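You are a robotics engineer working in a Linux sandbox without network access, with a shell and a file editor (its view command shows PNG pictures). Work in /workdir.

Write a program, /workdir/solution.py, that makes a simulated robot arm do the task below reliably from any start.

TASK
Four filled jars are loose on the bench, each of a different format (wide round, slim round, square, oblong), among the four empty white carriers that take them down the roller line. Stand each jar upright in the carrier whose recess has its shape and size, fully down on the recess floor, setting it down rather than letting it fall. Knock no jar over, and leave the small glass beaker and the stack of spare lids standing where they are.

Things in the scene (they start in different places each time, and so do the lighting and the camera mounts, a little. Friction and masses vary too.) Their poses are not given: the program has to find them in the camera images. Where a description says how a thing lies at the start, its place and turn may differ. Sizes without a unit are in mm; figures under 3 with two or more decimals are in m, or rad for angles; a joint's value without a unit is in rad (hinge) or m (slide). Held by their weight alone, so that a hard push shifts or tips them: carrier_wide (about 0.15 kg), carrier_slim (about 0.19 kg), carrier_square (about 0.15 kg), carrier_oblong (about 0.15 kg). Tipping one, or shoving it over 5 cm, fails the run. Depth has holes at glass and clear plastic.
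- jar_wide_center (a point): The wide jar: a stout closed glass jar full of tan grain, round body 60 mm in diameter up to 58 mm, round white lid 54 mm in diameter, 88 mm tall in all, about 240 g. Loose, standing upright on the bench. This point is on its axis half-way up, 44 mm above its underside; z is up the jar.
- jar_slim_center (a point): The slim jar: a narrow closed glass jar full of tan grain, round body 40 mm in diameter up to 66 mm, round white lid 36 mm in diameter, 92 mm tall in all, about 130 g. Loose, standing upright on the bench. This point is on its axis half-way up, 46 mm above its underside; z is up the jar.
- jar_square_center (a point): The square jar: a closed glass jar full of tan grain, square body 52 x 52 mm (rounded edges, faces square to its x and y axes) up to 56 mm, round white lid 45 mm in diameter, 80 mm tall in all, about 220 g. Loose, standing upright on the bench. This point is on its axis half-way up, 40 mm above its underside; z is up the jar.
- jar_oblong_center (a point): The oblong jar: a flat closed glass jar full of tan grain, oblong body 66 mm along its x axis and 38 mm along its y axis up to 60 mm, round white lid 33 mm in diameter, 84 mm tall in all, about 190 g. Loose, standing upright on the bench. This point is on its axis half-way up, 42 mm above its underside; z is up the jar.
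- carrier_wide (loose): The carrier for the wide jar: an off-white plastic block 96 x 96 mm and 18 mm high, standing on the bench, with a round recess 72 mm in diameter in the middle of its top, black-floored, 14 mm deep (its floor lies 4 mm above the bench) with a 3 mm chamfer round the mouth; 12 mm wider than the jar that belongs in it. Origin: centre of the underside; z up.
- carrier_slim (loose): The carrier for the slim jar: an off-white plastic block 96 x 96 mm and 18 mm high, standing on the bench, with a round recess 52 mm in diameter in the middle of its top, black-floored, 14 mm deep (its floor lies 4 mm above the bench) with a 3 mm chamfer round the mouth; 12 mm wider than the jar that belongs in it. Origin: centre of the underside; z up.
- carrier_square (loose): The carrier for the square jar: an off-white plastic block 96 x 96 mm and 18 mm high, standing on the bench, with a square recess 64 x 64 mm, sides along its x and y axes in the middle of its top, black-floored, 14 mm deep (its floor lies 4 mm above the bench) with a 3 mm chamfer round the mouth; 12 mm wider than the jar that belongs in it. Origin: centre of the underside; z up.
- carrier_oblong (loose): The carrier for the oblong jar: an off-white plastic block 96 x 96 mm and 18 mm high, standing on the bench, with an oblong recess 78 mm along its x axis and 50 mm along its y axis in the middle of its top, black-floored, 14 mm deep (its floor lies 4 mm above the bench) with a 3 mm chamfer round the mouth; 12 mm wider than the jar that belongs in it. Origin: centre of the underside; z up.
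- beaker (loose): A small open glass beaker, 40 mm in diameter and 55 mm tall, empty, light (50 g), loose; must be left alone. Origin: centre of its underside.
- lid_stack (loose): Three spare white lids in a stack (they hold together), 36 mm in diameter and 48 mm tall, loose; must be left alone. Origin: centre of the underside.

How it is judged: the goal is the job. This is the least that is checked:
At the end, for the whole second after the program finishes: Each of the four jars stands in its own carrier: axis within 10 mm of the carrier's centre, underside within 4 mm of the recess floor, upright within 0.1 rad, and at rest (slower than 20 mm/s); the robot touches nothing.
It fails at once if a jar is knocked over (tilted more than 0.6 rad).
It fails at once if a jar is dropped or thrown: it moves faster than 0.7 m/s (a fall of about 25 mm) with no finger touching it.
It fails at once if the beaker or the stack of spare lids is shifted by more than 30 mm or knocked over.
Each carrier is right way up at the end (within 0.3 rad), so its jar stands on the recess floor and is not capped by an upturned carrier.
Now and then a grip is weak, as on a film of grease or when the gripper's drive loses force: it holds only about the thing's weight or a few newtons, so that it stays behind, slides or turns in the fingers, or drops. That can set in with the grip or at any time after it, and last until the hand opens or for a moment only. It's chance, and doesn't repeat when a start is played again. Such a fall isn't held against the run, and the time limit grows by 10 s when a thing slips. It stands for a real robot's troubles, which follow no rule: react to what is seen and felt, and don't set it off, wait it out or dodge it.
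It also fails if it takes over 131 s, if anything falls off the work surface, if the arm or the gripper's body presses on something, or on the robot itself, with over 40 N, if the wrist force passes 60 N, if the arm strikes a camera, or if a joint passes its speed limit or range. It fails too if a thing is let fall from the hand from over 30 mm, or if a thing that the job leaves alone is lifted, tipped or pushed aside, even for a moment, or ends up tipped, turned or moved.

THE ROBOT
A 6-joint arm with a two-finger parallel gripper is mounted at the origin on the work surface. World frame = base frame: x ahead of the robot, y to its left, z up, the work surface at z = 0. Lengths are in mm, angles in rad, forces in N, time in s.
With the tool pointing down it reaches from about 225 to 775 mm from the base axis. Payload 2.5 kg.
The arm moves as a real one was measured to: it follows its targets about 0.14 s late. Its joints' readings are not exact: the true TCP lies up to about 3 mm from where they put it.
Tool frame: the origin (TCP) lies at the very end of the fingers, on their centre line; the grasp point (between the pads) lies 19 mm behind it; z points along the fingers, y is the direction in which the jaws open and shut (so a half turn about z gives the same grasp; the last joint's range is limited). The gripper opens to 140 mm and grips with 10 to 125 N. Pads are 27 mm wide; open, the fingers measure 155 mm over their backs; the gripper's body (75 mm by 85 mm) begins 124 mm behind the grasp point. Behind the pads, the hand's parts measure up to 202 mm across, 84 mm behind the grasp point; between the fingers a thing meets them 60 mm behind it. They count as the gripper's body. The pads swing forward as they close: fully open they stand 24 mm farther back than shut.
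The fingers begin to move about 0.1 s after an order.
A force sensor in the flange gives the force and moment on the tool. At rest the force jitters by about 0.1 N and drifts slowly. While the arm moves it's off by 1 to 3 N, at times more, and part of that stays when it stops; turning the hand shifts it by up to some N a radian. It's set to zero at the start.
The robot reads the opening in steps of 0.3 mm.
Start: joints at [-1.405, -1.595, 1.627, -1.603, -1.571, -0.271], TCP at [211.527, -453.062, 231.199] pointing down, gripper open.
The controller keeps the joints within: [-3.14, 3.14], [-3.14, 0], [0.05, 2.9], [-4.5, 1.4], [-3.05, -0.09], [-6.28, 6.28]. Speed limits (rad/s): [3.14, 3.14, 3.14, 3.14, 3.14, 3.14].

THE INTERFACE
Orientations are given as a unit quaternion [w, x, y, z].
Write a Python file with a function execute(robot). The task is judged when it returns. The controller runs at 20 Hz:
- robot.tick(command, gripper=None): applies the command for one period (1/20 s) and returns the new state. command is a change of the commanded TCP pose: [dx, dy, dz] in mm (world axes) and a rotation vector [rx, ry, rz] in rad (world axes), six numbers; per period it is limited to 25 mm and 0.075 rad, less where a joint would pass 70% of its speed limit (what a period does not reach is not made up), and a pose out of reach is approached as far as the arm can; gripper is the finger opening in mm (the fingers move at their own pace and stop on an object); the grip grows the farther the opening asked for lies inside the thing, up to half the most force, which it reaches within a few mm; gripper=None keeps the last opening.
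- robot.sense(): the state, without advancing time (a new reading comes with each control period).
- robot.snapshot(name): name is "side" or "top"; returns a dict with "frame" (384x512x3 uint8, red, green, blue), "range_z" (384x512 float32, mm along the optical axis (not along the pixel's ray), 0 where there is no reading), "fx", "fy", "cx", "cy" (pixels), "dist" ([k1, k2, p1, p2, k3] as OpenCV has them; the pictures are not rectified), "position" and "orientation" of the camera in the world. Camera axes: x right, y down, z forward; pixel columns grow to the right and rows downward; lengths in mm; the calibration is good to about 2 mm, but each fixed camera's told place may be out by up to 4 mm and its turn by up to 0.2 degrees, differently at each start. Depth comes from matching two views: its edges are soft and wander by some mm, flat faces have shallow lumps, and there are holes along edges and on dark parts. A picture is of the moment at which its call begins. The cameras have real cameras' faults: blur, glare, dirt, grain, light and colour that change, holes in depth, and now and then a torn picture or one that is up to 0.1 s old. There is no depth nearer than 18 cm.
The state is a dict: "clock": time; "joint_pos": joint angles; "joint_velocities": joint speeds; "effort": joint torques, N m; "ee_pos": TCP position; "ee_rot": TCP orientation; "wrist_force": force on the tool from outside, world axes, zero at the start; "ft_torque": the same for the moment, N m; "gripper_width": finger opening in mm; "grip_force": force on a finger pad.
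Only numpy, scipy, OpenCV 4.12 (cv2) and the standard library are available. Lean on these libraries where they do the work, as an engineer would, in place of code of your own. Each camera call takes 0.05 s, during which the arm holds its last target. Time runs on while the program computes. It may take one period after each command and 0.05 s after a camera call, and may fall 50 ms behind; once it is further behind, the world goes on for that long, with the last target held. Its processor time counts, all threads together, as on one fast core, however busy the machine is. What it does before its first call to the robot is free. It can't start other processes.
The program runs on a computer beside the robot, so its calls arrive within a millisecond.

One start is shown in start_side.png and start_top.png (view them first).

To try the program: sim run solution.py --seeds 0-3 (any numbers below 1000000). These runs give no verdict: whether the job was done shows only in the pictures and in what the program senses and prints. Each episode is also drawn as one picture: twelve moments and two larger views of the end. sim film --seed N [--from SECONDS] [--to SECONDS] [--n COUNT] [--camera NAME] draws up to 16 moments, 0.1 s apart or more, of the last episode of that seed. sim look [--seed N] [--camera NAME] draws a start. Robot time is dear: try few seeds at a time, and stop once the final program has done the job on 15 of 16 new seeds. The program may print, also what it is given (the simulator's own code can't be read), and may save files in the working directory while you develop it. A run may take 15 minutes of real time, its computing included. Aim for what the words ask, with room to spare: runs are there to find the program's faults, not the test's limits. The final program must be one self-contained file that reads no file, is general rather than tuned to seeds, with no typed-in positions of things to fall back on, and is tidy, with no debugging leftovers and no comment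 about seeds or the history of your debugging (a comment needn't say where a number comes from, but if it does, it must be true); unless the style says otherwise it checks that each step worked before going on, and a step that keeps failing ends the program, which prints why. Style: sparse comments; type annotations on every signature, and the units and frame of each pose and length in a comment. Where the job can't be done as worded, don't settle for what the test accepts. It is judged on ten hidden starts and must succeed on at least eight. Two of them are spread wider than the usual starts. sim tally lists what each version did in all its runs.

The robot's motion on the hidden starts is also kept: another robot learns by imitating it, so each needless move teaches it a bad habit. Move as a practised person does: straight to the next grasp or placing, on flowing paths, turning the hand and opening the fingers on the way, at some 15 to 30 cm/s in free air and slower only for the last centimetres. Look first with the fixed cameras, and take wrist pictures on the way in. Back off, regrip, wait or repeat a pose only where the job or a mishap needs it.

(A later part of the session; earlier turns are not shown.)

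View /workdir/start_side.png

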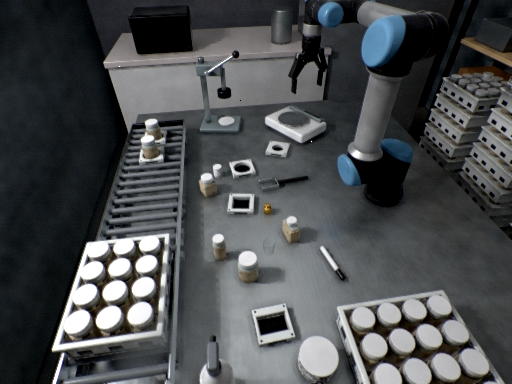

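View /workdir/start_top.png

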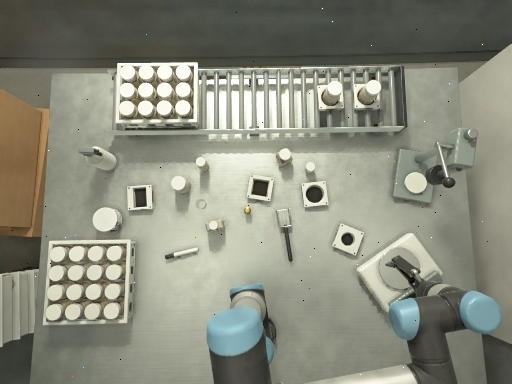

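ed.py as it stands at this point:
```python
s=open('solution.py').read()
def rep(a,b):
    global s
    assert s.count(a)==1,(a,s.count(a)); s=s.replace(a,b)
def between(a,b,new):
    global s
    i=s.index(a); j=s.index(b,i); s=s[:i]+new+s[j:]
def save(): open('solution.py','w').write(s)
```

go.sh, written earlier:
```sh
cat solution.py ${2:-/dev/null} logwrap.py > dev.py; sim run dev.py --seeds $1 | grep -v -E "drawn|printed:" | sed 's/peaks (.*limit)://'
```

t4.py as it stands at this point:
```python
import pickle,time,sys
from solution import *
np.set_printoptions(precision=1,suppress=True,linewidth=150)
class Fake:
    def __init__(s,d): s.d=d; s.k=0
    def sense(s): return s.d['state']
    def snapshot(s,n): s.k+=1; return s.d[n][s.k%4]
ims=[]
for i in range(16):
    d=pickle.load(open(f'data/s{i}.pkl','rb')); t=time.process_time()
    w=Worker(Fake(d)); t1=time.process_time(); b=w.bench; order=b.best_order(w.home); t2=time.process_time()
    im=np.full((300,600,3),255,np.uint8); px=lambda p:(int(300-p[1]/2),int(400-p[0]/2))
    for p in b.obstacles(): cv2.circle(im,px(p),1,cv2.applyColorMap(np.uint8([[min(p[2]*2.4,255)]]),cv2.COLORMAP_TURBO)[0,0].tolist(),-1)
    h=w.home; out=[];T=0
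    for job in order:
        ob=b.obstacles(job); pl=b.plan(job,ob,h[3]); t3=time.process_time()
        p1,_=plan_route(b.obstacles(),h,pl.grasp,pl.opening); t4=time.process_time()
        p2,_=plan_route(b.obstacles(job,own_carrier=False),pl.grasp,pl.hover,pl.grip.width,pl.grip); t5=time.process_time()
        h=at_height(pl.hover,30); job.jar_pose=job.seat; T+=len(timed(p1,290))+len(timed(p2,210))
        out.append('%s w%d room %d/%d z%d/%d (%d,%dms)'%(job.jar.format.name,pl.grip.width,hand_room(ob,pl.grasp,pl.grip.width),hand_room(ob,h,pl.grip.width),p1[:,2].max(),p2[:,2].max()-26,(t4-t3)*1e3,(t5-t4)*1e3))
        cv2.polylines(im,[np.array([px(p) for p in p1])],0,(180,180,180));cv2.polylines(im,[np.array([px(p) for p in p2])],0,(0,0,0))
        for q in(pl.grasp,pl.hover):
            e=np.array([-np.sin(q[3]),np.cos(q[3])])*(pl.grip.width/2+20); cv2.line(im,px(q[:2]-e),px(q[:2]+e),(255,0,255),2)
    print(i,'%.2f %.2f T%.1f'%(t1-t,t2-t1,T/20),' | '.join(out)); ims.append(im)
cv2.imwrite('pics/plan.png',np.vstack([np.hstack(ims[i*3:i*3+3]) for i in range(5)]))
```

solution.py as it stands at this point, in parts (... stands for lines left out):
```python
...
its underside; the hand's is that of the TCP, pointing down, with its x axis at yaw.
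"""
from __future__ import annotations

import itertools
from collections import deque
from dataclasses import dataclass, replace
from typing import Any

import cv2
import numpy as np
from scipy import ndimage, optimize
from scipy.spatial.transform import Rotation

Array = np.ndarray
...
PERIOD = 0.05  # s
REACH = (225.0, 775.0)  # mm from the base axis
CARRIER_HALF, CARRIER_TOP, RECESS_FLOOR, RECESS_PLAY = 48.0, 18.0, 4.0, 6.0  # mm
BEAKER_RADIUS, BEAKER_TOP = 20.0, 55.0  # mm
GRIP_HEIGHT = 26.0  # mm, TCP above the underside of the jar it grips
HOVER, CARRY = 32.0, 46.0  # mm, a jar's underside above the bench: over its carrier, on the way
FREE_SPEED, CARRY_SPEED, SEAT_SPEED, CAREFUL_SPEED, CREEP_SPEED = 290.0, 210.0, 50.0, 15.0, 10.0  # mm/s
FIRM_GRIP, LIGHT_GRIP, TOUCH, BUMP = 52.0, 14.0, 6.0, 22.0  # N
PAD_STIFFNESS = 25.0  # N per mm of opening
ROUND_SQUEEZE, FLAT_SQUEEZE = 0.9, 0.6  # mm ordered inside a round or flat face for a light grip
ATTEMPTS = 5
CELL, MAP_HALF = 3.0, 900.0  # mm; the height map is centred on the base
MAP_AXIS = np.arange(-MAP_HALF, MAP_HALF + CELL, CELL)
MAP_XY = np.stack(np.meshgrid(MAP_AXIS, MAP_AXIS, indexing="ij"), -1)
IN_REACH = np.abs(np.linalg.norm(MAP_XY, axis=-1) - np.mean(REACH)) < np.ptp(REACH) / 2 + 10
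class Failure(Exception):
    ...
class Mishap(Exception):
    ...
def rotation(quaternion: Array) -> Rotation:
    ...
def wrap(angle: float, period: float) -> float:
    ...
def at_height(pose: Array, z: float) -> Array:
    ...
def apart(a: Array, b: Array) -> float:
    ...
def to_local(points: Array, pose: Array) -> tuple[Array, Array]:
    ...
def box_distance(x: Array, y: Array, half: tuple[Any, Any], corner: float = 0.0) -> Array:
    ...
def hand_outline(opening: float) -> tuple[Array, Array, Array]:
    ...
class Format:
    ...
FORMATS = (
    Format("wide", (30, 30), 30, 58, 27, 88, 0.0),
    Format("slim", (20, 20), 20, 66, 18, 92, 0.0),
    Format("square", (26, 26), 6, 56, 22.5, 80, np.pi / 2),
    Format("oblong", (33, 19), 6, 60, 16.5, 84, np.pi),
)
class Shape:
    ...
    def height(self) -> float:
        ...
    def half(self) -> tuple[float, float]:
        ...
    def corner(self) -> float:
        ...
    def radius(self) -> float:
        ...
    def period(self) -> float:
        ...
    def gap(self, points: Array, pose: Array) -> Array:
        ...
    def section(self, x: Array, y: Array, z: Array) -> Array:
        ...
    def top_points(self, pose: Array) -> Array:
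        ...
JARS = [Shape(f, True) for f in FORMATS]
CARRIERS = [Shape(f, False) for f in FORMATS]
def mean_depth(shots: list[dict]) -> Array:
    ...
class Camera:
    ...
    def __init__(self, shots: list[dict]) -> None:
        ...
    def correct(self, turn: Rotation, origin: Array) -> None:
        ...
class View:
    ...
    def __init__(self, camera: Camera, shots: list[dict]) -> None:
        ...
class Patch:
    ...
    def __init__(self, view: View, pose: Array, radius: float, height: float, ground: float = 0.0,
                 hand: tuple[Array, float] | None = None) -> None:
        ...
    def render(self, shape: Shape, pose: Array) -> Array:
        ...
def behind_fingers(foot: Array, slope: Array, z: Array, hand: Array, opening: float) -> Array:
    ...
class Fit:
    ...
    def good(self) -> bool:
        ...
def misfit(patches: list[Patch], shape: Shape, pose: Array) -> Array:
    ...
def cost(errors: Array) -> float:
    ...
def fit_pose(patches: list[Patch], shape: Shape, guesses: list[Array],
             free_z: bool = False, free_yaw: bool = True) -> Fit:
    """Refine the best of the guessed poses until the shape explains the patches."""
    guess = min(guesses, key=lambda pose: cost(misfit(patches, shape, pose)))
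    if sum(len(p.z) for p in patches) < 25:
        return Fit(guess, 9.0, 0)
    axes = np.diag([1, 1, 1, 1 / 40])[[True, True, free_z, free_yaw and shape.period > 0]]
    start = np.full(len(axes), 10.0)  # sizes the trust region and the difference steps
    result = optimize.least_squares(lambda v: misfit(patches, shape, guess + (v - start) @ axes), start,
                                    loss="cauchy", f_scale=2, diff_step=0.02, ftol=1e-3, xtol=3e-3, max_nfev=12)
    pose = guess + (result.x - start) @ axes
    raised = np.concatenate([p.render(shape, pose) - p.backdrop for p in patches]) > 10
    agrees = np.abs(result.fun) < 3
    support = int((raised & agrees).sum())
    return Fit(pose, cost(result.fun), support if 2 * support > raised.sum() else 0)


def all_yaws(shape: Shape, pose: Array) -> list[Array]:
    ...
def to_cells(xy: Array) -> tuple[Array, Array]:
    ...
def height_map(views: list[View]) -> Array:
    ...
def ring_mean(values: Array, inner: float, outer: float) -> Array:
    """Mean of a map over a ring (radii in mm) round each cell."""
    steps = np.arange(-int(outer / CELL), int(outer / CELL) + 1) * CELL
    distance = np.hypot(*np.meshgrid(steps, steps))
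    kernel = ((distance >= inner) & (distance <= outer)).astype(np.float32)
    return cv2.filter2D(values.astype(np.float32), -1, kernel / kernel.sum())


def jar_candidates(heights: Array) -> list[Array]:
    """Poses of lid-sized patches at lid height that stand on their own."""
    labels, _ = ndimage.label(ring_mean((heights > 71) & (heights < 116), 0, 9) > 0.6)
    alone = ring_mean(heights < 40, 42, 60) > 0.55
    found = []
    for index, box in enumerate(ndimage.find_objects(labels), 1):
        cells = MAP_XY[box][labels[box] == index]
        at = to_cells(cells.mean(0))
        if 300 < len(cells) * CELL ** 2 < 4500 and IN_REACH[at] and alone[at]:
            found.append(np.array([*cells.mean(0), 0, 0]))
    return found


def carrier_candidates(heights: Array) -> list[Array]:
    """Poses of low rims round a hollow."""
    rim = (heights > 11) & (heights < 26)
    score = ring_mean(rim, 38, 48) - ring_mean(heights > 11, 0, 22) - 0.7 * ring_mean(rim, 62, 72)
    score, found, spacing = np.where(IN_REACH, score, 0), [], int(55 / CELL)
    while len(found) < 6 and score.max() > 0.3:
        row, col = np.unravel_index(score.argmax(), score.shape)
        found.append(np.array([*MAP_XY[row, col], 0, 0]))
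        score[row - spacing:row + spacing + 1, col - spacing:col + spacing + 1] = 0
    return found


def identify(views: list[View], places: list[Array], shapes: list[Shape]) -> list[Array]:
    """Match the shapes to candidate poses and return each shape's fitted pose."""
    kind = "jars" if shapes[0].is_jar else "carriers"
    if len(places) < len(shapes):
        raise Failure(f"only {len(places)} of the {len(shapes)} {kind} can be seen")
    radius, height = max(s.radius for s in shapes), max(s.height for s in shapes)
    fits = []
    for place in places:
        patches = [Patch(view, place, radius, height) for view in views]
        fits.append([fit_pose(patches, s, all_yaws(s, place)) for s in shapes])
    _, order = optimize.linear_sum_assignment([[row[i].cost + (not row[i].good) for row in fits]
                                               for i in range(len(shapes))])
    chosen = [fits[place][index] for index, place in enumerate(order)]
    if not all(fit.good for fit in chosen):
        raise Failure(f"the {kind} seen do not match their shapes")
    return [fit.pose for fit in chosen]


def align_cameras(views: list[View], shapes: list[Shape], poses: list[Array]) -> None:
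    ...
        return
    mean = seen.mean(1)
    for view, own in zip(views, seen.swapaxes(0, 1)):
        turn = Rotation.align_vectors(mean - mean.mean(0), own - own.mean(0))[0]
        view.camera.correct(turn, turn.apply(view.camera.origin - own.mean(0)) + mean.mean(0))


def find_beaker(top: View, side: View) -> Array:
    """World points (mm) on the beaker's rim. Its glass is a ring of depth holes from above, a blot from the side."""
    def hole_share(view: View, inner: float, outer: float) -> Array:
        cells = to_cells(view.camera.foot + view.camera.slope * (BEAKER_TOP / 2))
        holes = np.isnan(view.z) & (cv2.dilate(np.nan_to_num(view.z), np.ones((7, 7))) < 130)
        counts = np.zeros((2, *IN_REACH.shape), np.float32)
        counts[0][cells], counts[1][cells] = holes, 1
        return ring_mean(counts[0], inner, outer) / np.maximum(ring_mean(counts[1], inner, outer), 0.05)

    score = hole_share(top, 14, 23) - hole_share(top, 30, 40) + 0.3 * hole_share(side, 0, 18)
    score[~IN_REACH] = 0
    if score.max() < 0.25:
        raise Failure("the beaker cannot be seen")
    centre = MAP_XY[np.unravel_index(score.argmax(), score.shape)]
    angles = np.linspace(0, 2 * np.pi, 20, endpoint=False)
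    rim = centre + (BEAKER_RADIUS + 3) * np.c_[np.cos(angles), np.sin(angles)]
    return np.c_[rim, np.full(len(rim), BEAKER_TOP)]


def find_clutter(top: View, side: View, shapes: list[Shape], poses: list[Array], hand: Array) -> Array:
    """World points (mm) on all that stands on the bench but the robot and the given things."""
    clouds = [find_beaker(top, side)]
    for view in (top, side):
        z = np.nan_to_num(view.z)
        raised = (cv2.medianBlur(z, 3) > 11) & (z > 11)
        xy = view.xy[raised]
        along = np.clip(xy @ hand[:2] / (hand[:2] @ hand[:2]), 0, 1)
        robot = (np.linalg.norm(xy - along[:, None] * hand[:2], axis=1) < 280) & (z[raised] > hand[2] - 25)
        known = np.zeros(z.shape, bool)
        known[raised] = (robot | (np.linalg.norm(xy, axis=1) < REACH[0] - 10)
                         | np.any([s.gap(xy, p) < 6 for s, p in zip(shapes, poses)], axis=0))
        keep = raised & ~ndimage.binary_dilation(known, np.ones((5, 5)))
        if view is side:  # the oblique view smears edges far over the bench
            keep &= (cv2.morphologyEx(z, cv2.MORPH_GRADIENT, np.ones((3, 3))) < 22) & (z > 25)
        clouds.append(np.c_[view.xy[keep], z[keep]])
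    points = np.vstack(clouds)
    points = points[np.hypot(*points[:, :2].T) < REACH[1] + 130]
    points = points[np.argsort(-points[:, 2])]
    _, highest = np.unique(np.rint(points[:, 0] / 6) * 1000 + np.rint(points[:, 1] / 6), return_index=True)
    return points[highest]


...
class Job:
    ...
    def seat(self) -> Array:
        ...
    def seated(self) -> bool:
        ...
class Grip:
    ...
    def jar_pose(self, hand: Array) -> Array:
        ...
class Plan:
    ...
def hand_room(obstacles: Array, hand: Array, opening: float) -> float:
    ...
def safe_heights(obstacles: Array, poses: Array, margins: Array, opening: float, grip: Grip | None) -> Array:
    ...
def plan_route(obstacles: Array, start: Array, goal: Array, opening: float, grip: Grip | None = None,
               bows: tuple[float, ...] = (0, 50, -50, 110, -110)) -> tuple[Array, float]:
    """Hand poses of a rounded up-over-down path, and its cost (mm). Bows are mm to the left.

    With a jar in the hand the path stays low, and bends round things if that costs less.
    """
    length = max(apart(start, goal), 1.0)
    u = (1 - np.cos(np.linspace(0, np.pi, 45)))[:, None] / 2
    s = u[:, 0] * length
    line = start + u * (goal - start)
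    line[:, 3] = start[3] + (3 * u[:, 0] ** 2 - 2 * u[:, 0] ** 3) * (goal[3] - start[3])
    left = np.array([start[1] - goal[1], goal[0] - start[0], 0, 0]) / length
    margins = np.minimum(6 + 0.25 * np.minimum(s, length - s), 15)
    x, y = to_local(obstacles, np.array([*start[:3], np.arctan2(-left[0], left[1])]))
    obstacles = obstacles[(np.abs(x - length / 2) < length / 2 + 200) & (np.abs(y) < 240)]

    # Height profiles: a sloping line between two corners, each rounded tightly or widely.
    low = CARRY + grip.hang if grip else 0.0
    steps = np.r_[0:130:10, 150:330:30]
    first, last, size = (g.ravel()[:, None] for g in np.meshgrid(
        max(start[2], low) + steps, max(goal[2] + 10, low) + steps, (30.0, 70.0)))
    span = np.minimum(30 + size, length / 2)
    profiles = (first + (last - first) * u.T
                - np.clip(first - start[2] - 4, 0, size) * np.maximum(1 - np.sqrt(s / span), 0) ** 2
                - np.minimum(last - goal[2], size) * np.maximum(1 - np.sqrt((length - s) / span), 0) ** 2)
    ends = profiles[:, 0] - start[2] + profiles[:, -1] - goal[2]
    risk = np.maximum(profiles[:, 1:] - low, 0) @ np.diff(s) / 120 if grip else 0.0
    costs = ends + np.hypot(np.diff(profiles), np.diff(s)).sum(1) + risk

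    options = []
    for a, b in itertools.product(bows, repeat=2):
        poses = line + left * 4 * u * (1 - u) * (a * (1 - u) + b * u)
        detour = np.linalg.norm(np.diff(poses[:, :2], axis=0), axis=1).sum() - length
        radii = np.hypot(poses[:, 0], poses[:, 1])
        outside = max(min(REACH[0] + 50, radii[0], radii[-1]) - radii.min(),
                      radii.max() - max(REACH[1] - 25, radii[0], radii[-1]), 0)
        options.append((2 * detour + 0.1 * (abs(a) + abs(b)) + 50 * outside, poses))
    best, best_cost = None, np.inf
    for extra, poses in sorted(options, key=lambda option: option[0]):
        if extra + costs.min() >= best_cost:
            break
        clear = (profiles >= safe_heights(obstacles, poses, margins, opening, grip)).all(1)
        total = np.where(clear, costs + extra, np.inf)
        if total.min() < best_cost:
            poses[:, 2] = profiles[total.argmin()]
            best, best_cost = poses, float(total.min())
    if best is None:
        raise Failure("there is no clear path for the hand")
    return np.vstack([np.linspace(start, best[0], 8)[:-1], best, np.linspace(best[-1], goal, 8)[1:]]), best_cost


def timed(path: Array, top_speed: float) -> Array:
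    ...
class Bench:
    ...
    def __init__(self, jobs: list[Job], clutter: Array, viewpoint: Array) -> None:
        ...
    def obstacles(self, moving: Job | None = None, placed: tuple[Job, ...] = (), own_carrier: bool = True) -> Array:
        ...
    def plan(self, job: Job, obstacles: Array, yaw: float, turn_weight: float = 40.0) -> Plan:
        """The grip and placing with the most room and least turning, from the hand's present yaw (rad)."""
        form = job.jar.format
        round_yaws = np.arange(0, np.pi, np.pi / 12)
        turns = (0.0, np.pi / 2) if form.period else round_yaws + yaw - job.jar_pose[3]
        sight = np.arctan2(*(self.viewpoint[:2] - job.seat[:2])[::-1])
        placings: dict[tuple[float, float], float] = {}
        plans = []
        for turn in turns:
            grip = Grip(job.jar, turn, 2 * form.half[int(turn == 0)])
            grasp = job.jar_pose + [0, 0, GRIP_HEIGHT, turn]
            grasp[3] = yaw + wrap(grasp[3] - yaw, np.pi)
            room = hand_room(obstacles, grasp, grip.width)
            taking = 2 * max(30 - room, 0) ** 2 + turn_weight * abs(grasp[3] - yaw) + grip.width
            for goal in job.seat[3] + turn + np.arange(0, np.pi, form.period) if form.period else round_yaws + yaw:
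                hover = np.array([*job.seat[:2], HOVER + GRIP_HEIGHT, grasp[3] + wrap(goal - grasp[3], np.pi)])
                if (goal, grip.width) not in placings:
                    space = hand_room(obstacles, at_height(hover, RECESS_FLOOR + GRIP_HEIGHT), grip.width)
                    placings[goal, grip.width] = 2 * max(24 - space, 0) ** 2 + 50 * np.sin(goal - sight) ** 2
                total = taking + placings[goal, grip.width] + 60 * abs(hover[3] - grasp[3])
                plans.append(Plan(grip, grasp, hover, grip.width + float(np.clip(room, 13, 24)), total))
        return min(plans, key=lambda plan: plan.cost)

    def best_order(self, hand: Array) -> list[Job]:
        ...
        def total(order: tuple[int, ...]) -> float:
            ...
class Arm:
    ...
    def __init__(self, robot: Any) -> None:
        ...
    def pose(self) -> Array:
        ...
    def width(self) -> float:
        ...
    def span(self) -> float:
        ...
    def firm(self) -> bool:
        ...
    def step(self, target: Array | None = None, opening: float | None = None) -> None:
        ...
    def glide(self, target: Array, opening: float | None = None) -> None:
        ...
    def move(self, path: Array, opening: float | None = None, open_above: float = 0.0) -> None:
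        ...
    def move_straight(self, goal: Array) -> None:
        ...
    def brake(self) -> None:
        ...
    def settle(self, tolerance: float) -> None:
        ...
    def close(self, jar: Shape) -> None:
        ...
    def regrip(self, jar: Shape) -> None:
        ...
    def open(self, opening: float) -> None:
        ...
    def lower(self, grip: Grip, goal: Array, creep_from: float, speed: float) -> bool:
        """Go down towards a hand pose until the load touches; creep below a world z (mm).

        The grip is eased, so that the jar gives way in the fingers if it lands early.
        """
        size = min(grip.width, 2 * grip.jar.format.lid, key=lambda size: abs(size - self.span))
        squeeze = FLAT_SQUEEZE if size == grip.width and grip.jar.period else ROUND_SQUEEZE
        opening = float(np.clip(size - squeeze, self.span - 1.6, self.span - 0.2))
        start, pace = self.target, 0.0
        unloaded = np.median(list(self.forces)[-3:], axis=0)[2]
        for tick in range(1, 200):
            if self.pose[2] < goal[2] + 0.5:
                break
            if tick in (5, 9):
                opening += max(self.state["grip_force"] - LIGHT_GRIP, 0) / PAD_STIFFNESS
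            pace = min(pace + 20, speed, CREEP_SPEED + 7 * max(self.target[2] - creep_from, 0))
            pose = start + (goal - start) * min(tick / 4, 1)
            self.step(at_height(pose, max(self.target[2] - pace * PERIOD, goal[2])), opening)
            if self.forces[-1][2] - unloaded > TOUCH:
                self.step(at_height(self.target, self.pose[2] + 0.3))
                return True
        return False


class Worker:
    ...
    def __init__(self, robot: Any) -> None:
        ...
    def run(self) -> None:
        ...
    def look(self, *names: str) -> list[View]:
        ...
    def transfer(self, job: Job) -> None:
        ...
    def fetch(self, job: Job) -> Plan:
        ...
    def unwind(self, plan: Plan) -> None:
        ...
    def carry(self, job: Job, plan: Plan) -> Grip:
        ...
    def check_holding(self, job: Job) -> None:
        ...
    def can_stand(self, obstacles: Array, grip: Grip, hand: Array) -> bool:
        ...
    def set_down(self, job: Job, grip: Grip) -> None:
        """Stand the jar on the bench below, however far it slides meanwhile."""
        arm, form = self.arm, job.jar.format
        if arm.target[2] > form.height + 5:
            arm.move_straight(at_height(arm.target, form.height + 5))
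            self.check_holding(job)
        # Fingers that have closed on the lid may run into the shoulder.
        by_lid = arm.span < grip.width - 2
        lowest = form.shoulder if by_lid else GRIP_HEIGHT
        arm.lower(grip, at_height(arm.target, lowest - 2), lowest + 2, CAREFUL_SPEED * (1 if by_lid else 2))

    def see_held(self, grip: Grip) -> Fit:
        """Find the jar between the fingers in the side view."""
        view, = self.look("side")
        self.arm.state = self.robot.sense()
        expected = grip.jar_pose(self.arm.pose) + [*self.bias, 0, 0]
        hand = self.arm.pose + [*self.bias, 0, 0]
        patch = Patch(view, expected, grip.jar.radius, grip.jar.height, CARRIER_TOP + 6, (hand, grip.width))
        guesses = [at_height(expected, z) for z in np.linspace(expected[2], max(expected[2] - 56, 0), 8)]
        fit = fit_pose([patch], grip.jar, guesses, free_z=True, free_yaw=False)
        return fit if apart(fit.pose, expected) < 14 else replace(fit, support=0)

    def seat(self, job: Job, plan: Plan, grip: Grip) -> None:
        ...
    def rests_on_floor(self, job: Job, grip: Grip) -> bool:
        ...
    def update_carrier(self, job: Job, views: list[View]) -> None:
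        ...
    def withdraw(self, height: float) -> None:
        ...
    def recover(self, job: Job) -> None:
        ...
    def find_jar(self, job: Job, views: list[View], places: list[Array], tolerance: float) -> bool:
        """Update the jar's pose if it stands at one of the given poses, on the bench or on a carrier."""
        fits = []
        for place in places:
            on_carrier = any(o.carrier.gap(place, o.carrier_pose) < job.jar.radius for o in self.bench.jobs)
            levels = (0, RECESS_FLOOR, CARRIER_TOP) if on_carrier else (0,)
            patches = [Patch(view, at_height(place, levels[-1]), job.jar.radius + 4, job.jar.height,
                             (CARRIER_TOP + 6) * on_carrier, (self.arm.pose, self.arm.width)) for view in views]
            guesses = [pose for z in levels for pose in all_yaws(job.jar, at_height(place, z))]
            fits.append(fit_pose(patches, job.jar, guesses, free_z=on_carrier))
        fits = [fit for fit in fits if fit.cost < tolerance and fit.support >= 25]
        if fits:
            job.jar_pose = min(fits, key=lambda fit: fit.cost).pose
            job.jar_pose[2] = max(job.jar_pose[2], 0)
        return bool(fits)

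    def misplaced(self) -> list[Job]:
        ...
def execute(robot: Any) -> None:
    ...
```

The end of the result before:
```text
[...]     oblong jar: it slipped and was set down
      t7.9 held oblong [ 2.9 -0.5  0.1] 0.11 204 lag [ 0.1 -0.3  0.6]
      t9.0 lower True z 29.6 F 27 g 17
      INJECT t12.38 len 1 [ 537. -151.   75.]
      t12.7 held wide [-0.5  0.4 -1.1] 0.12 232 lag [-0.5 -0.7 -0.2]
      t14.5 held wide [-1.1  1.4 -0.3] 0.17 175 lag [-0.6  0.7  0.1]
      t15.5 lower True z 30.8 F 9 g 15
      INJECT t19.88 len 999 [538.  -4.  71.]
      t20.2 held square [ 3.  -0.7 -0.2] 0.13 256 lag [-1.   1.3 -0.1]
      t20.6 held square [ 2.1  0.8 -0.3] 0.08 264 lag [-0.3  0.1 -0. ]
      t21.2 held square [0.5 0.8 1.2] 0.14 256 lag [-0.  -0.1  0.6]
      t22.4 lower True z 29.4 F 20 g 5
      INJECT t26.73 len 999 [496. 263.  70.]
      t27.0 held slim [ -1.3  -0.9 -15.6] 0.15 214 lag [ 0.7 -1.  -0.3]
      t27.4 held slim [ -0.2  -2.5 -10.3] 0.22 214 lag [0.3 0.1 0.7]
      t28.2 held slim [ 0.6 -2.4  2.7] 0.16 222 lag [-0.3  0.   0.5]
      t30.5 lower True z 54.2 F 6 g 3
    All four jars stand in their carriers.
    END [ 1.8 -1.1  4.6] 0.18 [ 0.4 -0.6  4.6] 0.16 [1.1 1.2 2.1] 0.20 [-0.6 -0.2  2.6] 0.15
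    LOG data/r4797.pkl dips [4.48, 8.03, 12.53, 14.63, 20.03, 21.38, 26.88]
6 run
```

```bash
cd /workdir; python3 - <<'E'
from ed import *
between("        # Fingers that have closed on the lid may","    def see_held",'''        # Fingers that are up by the lid may run into the shoulder, which does not give way.
        by_lid = arm.span < grip.width - 2 or grip.hang > form.shoulder - 5
        creep_from = form.height + 5 if by_lid else GRIP_HEIGHT + 2
        arm.lower(grip, at_height(arm.target, GRIP_HEIGHT - 2), creep_from, 2 * CAREFUL_SPEED)

''')
rep('''def jar_candidates(''','''def peaks(score: Array, floor: float, count: int) -> list[Array]:
    """Poses of a map's best places within reach, at least 55 mm apart."""
    score, found, spacing = np.where(IN_REACH, score, 0), [], int(55 / CELL)
    while len(found) < count and score.max() > floor:
        row, col = np.unravel_index(score.argmax(), score.shape)
        found.append(np.array([*MAP_XY[row, col], 0, 0]))
        score[row - spacing:row + spacing + 1, col - spacing:col + spacing + 1] = 0
    return found


def jar_candidates(''')
between("    score, found, spacing = np.where(IN_REACH, score, 0), [], int(55 / CELL)\n    while len(found) < 6","def identify","    return peaks(score, 0.3, 6)\n\n\n")
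rep('''def find_beaker(top: View, side: View) -> Array:
    """World points (mm) on the beaker's rim. Its glass is a ring of depth holes from above, a blot from the side."""
''','''def find_beaker(top: View, side: View, shapes: list[Shape], poses: list[Array]) -> Array:
    """World points (mm) on the rim of the beaker, and of anything as like it.

    Its glass shows as depth holes: a ring from above, a blot from the side.
    """
''')
between("    score[~IN_REACH] = 0\n","def find_clutter",'''    for shape, pose in zip(shapes, poses):
        likely = score > 0.2
        score[likely] *= shape.gap(MAP_XY[likely], pose) > 12
    places = peaks(score, max(0.6 * score[IN_REACH].max(), 0.25), 3)
    if not places:
        raise Failure("the beaker cannot be seen")
    angles = np.linspace(0, 2 * np.pi, 20, endpoint=False)
    rim = (BEAKER_RADIUS + 3) * np.c_[np.cos(angles), np.sin(angles), 0 * angles] + [0, 0, BEAKER_TOP]
    return np.vstack([rim + place[:3] for place in places])


''')
rep("find_beaker(top, side)]","find_beaker(top, side, shapes, poses)]")
rep("from typing import Any","from operator import attrgetter, itemgetter\nfrom typing import Any")
rep("guess = min(guesses, key=lambda pose: cost(misfit(patches, shape, pose)))","guess = guesses[np.argmin([cost(misfit(patches, shape, pose)) for pose in guesses])]")
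rep('''    result = optimize.least_squares(lambda v: misfit(patches, shape, guess + (v - start) @ axes), start,
                                    loss="cauchy", f_scale=2, diff_step=0.02, ftol=1e-3, xtol=3e-3, max_nfev=12)
''','''
    def errors(values: Array) -> Array:
        return misfit(patches, shape, guess + (values - start) @ axes)

    result = optimize.least_squares(errors, start, loss="cauchy", f_scale=2, diff_step=0.02,
                                    ftol=1e-3, xtol=3e-3, max_nfev=12)
''')
rep("key=lambda option: option[0]","key=itemgetter(0)")
rep("key=lambda plan: plan.cost",'key=attrgetter("cost")')
rep("key=lambda fit: fit.cost",'key=attrgetter("cost")')
rep("size = min(grip.width, 2 * grip.jar.format.lid, key=lambda size: abs(size - self.span))","lid = 2 * grip.jar.format.lid\n        size = grip.width if self.span > (grip.width + lid) / 2 else lid")
save()
E
cat > t8.py <<'E'
exec(open('t4.py').read().split('ims=[]')[0])
import glob,replay
from scipy.spatial import cKDTree
W=[Worker(Fake(pickle.load(open(f'data/s{i}.pkl','rb')))) for i in range(16)]+[replay.load(f[6:10])[1] for f in glob.glob('data/r*')]
for i,w in enumerate(W):
    c=w.bench.clutter; c=c[(c[:,0]>120)&(c[:,0]<760)&(abs(c[:,1])<560)]
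    n=cKDTree(c).query_ball_point(c,14,return_length=True)
    print(i,'beaker pts',(c[:,2]==55).sum(),np.round(c[c[:,2]==55][::20,:2]).tolist(),'lonely',np.round(c[(n<3)&(c[:,2]>20)&(abs(c[:,1])<500)]).astype(int).tolist()[:8])
E
python3 t8.py
cat > inj2.py <<'E'


_seat=Worker.seat
def seat(self,job,plan,grip):
    a=np.random.default_rng().uniform(0,6.28); job.carrier_pose=job.carrier_pose+[11*np.cos(a),11*np.sin(a),0,0]
    return _seat(self,job,plan,grip)
Worker.seat=seat
E
sh go.sh 19-20 inj2.py
```

```text
0 beaker pts 20 [[536.0, -380.0]] lonely [[123, -459, 32], [130, 493, 55], [135, 498, 44], [145, 490, 54], [159, 495, 52], [164, 494, 65], [168, 484, 63], [214, -395, 37]]
1 beaker pts 20 [[428.0, 112.0]] lonely [[163, -444, 36], [196, 494, 56], [220, 497, 41], [225, -418, 41], [232, -429, 30], [234, 488, 64], [263, 493, 55], [271, -474, 30]]
2 beaker pts 20 [[494.0, -229.0]] lonely [[139, -433, 34], [158, 494, 51], [159, 498, 52], [189, -403, 33], [196, 491, 57], [202, 496, 45], [220, 499, 39], [231, 495, 71]]
3 beaker pts 20 [[500.0, 239.0]] lonely [[150, -459, 27], [151, 489, 58], [171, -456, 38], [182, -453, 38], [210, 491, 54], [217, -435, 40], [214, 491, 55], [272, -407, 44]]
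4 beaker pts 20 [[506.0, -2.0]] lonely [[141, -480, 41], [138, 493, 39], [151, 484, 54], [152, 500, 62], [188, -452, 40], [194, -447, 34], [203, 494, 56], [212, -429, 35]]
5 beaker pts 20 [[476.0, 23.0]] lonely [[134, 490, 47], [158, 488, 56], [164, -428, 25], [177, -423, 32], [188, -417, 28], [198, -407, 38], [245, -422, 31], [250, -433, 39]]
6 beaker pts 20 [[410.0, -362.0]] lonely [[123, 491, 61], [130, 489, 58], [132, 499, 35], [142, -465, 38], [143, 489, 51], [152, 500, 62], [155, -457, 43], [195, -422, 21]]
7 beaker pts 20 [[554.0, 20.0]] lonely [[135, -456, 39], [151, 500, 43], [191, -416, 43], [194, 489, 58], [218, 498, 43], [223, 493, 55], [246, -446, 41], [291, 500, 69]]
8 beaker pts 20 [[482.0, 229.0]] lonely [[121, -447, 41], [159, 494, 64], [158, 499, 79], [173, -423, 33], [202, 499, 59], [213, -404, 33], [208, 488, 51], [221, 494, 38]]
9 beaker pts 20 [[512.0, 265.0]] lonely [[121, -471, 35], [130, 494, 62], [148, 484, 61], [158, -459, 34], [163, 494, 64], [201, 495, 47], [269, 494, 43], [275, -414, 38]]
10 beaker pts 20 [[494.0, -43.0]] lonely [[128, -471, 38], [136, 494, 41], [148, 490, 44], [230, -422, 38], [267, 494, 59], [268, 498, 70], [282, -492, 106], [283, 485, 57]]
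11 beaker pts 20 [[620.0, 124.0]] lonely [[125, -482, 33], [137, 492, 50], [146, -465, 39], [151, 495, 45], [157, 491, 57], [197, 493, 47], [204, -422, 38], [214, -417, 26]]
12 beaker pts 20 [[374.0, -106.0]] lonely [[128, -470, 34], [189, -429, 25], [190, 495, 81], [197, 490, 56], [230, 494, 61], [245, -423, 34], [256, -441, 41], [267, 499, 63]]
13 beaker pts 20 [[470.0, 182.0]] lonely [[124, 495, 57], [129, 495, 47], [202, 490, 56], [224, -409, 33], [221, 489, 60], [219, 499, 45], [263, 494, 59], [269, -429, 35]]
14 beaker pts 20 [[476.0, 178.0]] lonely [[130, -435, 41], [166, -410, 37], [194, -392, 39], [196, 500, 66], [210, 490, 56], [220, -393, 38], [224, 493, 49], [227, -398, 27]]
15 beaker pts 20 [[416.0, -71.0]] lonely [[126, -458, 28], [140, 499, 38], [187, -422, 37], [216, 498, 43], [250, -446, 26], [258, -458, 35], [270, 498, 42], [273, -491, 84]]
16 beaker pts 20 [[470.0, 179.0]] lonely [[168, -442, 37], [208, -417, 33], [217, 491, 56], [220, -411, 37], [263, 494, 59], [267, 500, 65], [292, -464, 37], [293, 492, 57]]
17 beaker pts 20 [[416.0, -68.0]] lonely [[138, 495, 48], [155, 488, 60], [221, 494, 53], [233, -415, 33], [244, -434, 33], [258, -459, 35], [294, 493, 59], [328, 495, 58]]
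18 beaker pts 20 [[542.0, 251.0]] lonely [[121, -451, 26], [126, 491, 58], [134, -442, 27], [146, -440, 35], [159, 493, 57], [162, -434, 35], [181, -420, 39], [192, 494, 60]]
19 beaker pts 20 [[572.0, -205.0]] lonely [[125, -484, 81], [130, -480, 102], [191, 490, 60], [198, 494, 53], [222, -403, 38], [225, 494, 55], [253, -392, 25], [257, -398, 38]]
20 beaker pts 20 [[494.0, -326.0]] lonely [[135, -439, 33], [158, 494, 66], [185, -423, 41], [197, 489, 53], [202, -415, 34], [203, 495, 41], [202, 499, 39], [218, -411, 33]]
21 beaker pts 20 [[476.0, 178.0]] lonely [[124, -441, 42], [161, -412, 35], [192, 491, 60], [206, 490, 56], [209, 491, 54], [219, 500, 42], [224, 493, 50], [226, -399, 26]]
seed 19: ran (35.13 s, 1.63 s of it while the program computed)
   {'wrist_N': 29.81, 'joint_speed': 0.25}
      t6.1 held slim [4.  0.  1.6] 0.12 111 lag [-0.  -0.4  0.5]
      t6.7 lower True z 40.9 F 31 g 18
      t6.8 held slim [ 3.9  0.1 -0.3] 0.15 101 lag [ 0.6 -1.1 -0.9]
    slim jar: it landed on the rim
      t7.7 held slim [ 3.2  2.1 -0.2] 0.16 105 lag [-0.1  0.1 -0.1]
      t8.8 lower True z 28.8 F 13 g 15
      t13.4 held square [2.8 0.6 0.8] 0.08 199 lag [ 0.  -0.3  0.5]
      t13.9 lower True z 42.0 F 25 g 16
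      t14.0 held square [1.2 2.1 0.2] 0.11 194 lag [-0.2  0.3 -1.5]
    square jar: it landed on the rim
      t14.9 held square [ 1.1 -0.3 -0.4] 0.10 203 lag [-0.2 -0.  -0.2]
      t15.9 lower True z 29.7 F 13 g 15
      t20.0 held oblong [4.4 1.9 0.4] 0.13 286 lag [-0.2  0.6  0.4]
      t20.5 lower True z 42.4 F 27 g 21
      t20.6 held oblong [ 4.4 -0.3 -1. ] 0.17 251 lag [ 0.7 -0.2 -1. ]
    oblong jar: it landed on the rim
      t21.5 held oblong [ 4.4 -0.  -0. ] 0.14 274 lag [-0.1  0.  -0.2]
      t22.6 lower True z 29.7 F 9 g 12
      t29.5 held wide [ 5.  -0.8  1.5] 0.15 242 lag [-0.1  0.8  0.4]
      t30.1 lower True z 37.2 F -3 g 12
      t30.2 held wide [ 4.6 -3.4 -0.1] 0.15 222 lag [-0.2  0.1 -1.9]
    wide jar: it landed on the rim
      t31.2 held wide [ 5.1 -3.  -0. ] 0.14 244 lag [-0.1  0.1 -0.2]
      t32.3 lower True z 29.0 F 27 g 14
    All four jars stand in their carriers.
    END [0.  0.1 3.7] 0.15 [-1.1  3.5  3.3] 0.15 [0.1 0.8 3.4] 0.16 [-1.9  0.7  2.9] 0.14
    LOG data/r7273.pkl dips [6.28, 7.83, 13.53, 15.03, 20.18, 21.68, 29.68, 31.33]
seed 20: stopped at 33.28 s: the program stopped with an error, or used up its computing time (33.28 s, 1.33 s of it while the program computed)
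   {'wrist_N': 36.69, 'joint_speed': 0.45}
    Traceback (most recent call last):
      File "/workdir/dev.py", line 1055, in execute
        pickle.dump(log,open(name,'wb')); print('LOG',name,'dips',dips)
        ~~~~~~~~~~~^^^^^^^^^^^^^^^^^^^^^
    OSError: [Errno 27] File too large
      t7.0 held square [ 1.9  0.  -0.1] 0.10 290 lag [-0.3 -0.   0.5]
      t7.5 lower True z 42.8 F 24 g 16
      t7.6 held square [ 2.5  0.7 -1.1] 0.11 257 lag [ 0.1  0.6 -1.2]
    square jar: it landed on the rim
      t8.5 held square [ 0.7  0.5 -0.8] 0.12 279 lag [-0.1  0.  -0.2]
      t9.5 lower True z 31.0 F 12 g 15
      t13.5 held wide [ 2.5  1.  -0.4] 0.20 247 lag [-0.   0.6  0.3]
      t14.0 lower True z 42.0 F 5 g 4
      t14.1 held wide [ 3.7 -1.8  1.1] 0.18 233 lag [-0.2 -0.1 -1.8]
    wide jar: it landed on the rim
      t15.0 held wide [ 2.9 -1.7 -1.1] 0.19 244 lag [-0.1  0.1 -0.2]
      t16.0 lower True z 29.7 F 7 g 4
      t19.0 held oblong [  1.6  -2.7 -11.4] 0.06 91 lag [ 0.3 -0.1  0.6]
    oblong jar: it slipped and was set down
      t21.6 held oblong [ 1.2 -2.1 -0.1] 0.09 125 lag [ 0.2 -0.4  0.5]
      t22.2 lower True z 40.5 F 31 g 16
      t22.3 held oblong [ 0.5 -0.8  0.4] 0.10 109 lag [ 0.4 -0.2 -1.5]
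    oblong jar: it landed on the rim
      t23.2 held oblong [-0.8  0.9  2.9] 0.10 136 lag [-0.1  0.  -0.1]
      t24.5 lower True z 26.7 F 16 g 16
      t29.1 held slim [ 1.4  1.  -2.1] 0.09 128 lag [-0.7  0.2  0.2]
      t29.6 lower True z 43.6 F 38 g 19
      t29.7 held slim [ 3.2  2.2 -1.9] 0.10 116 lag [ 0.  -0.5 -0.5]
    slim jar: it landed on the rim
      t30.6 held slim [ 3.1  1.  -4. ] 0.08 130 lag [-0.1 -0.  -0.2]
      t31.9 lower True z 30.6 F 11 g 15
    All four jars stand in their carriers.
    END [1.8 3.1 3.1] 0.14 [-0.3  0.7  3.7] 0.13 [-1.  -0.8  9. ] 0.14 [-0.3  1.5  1.3] 0.11
2 run
```

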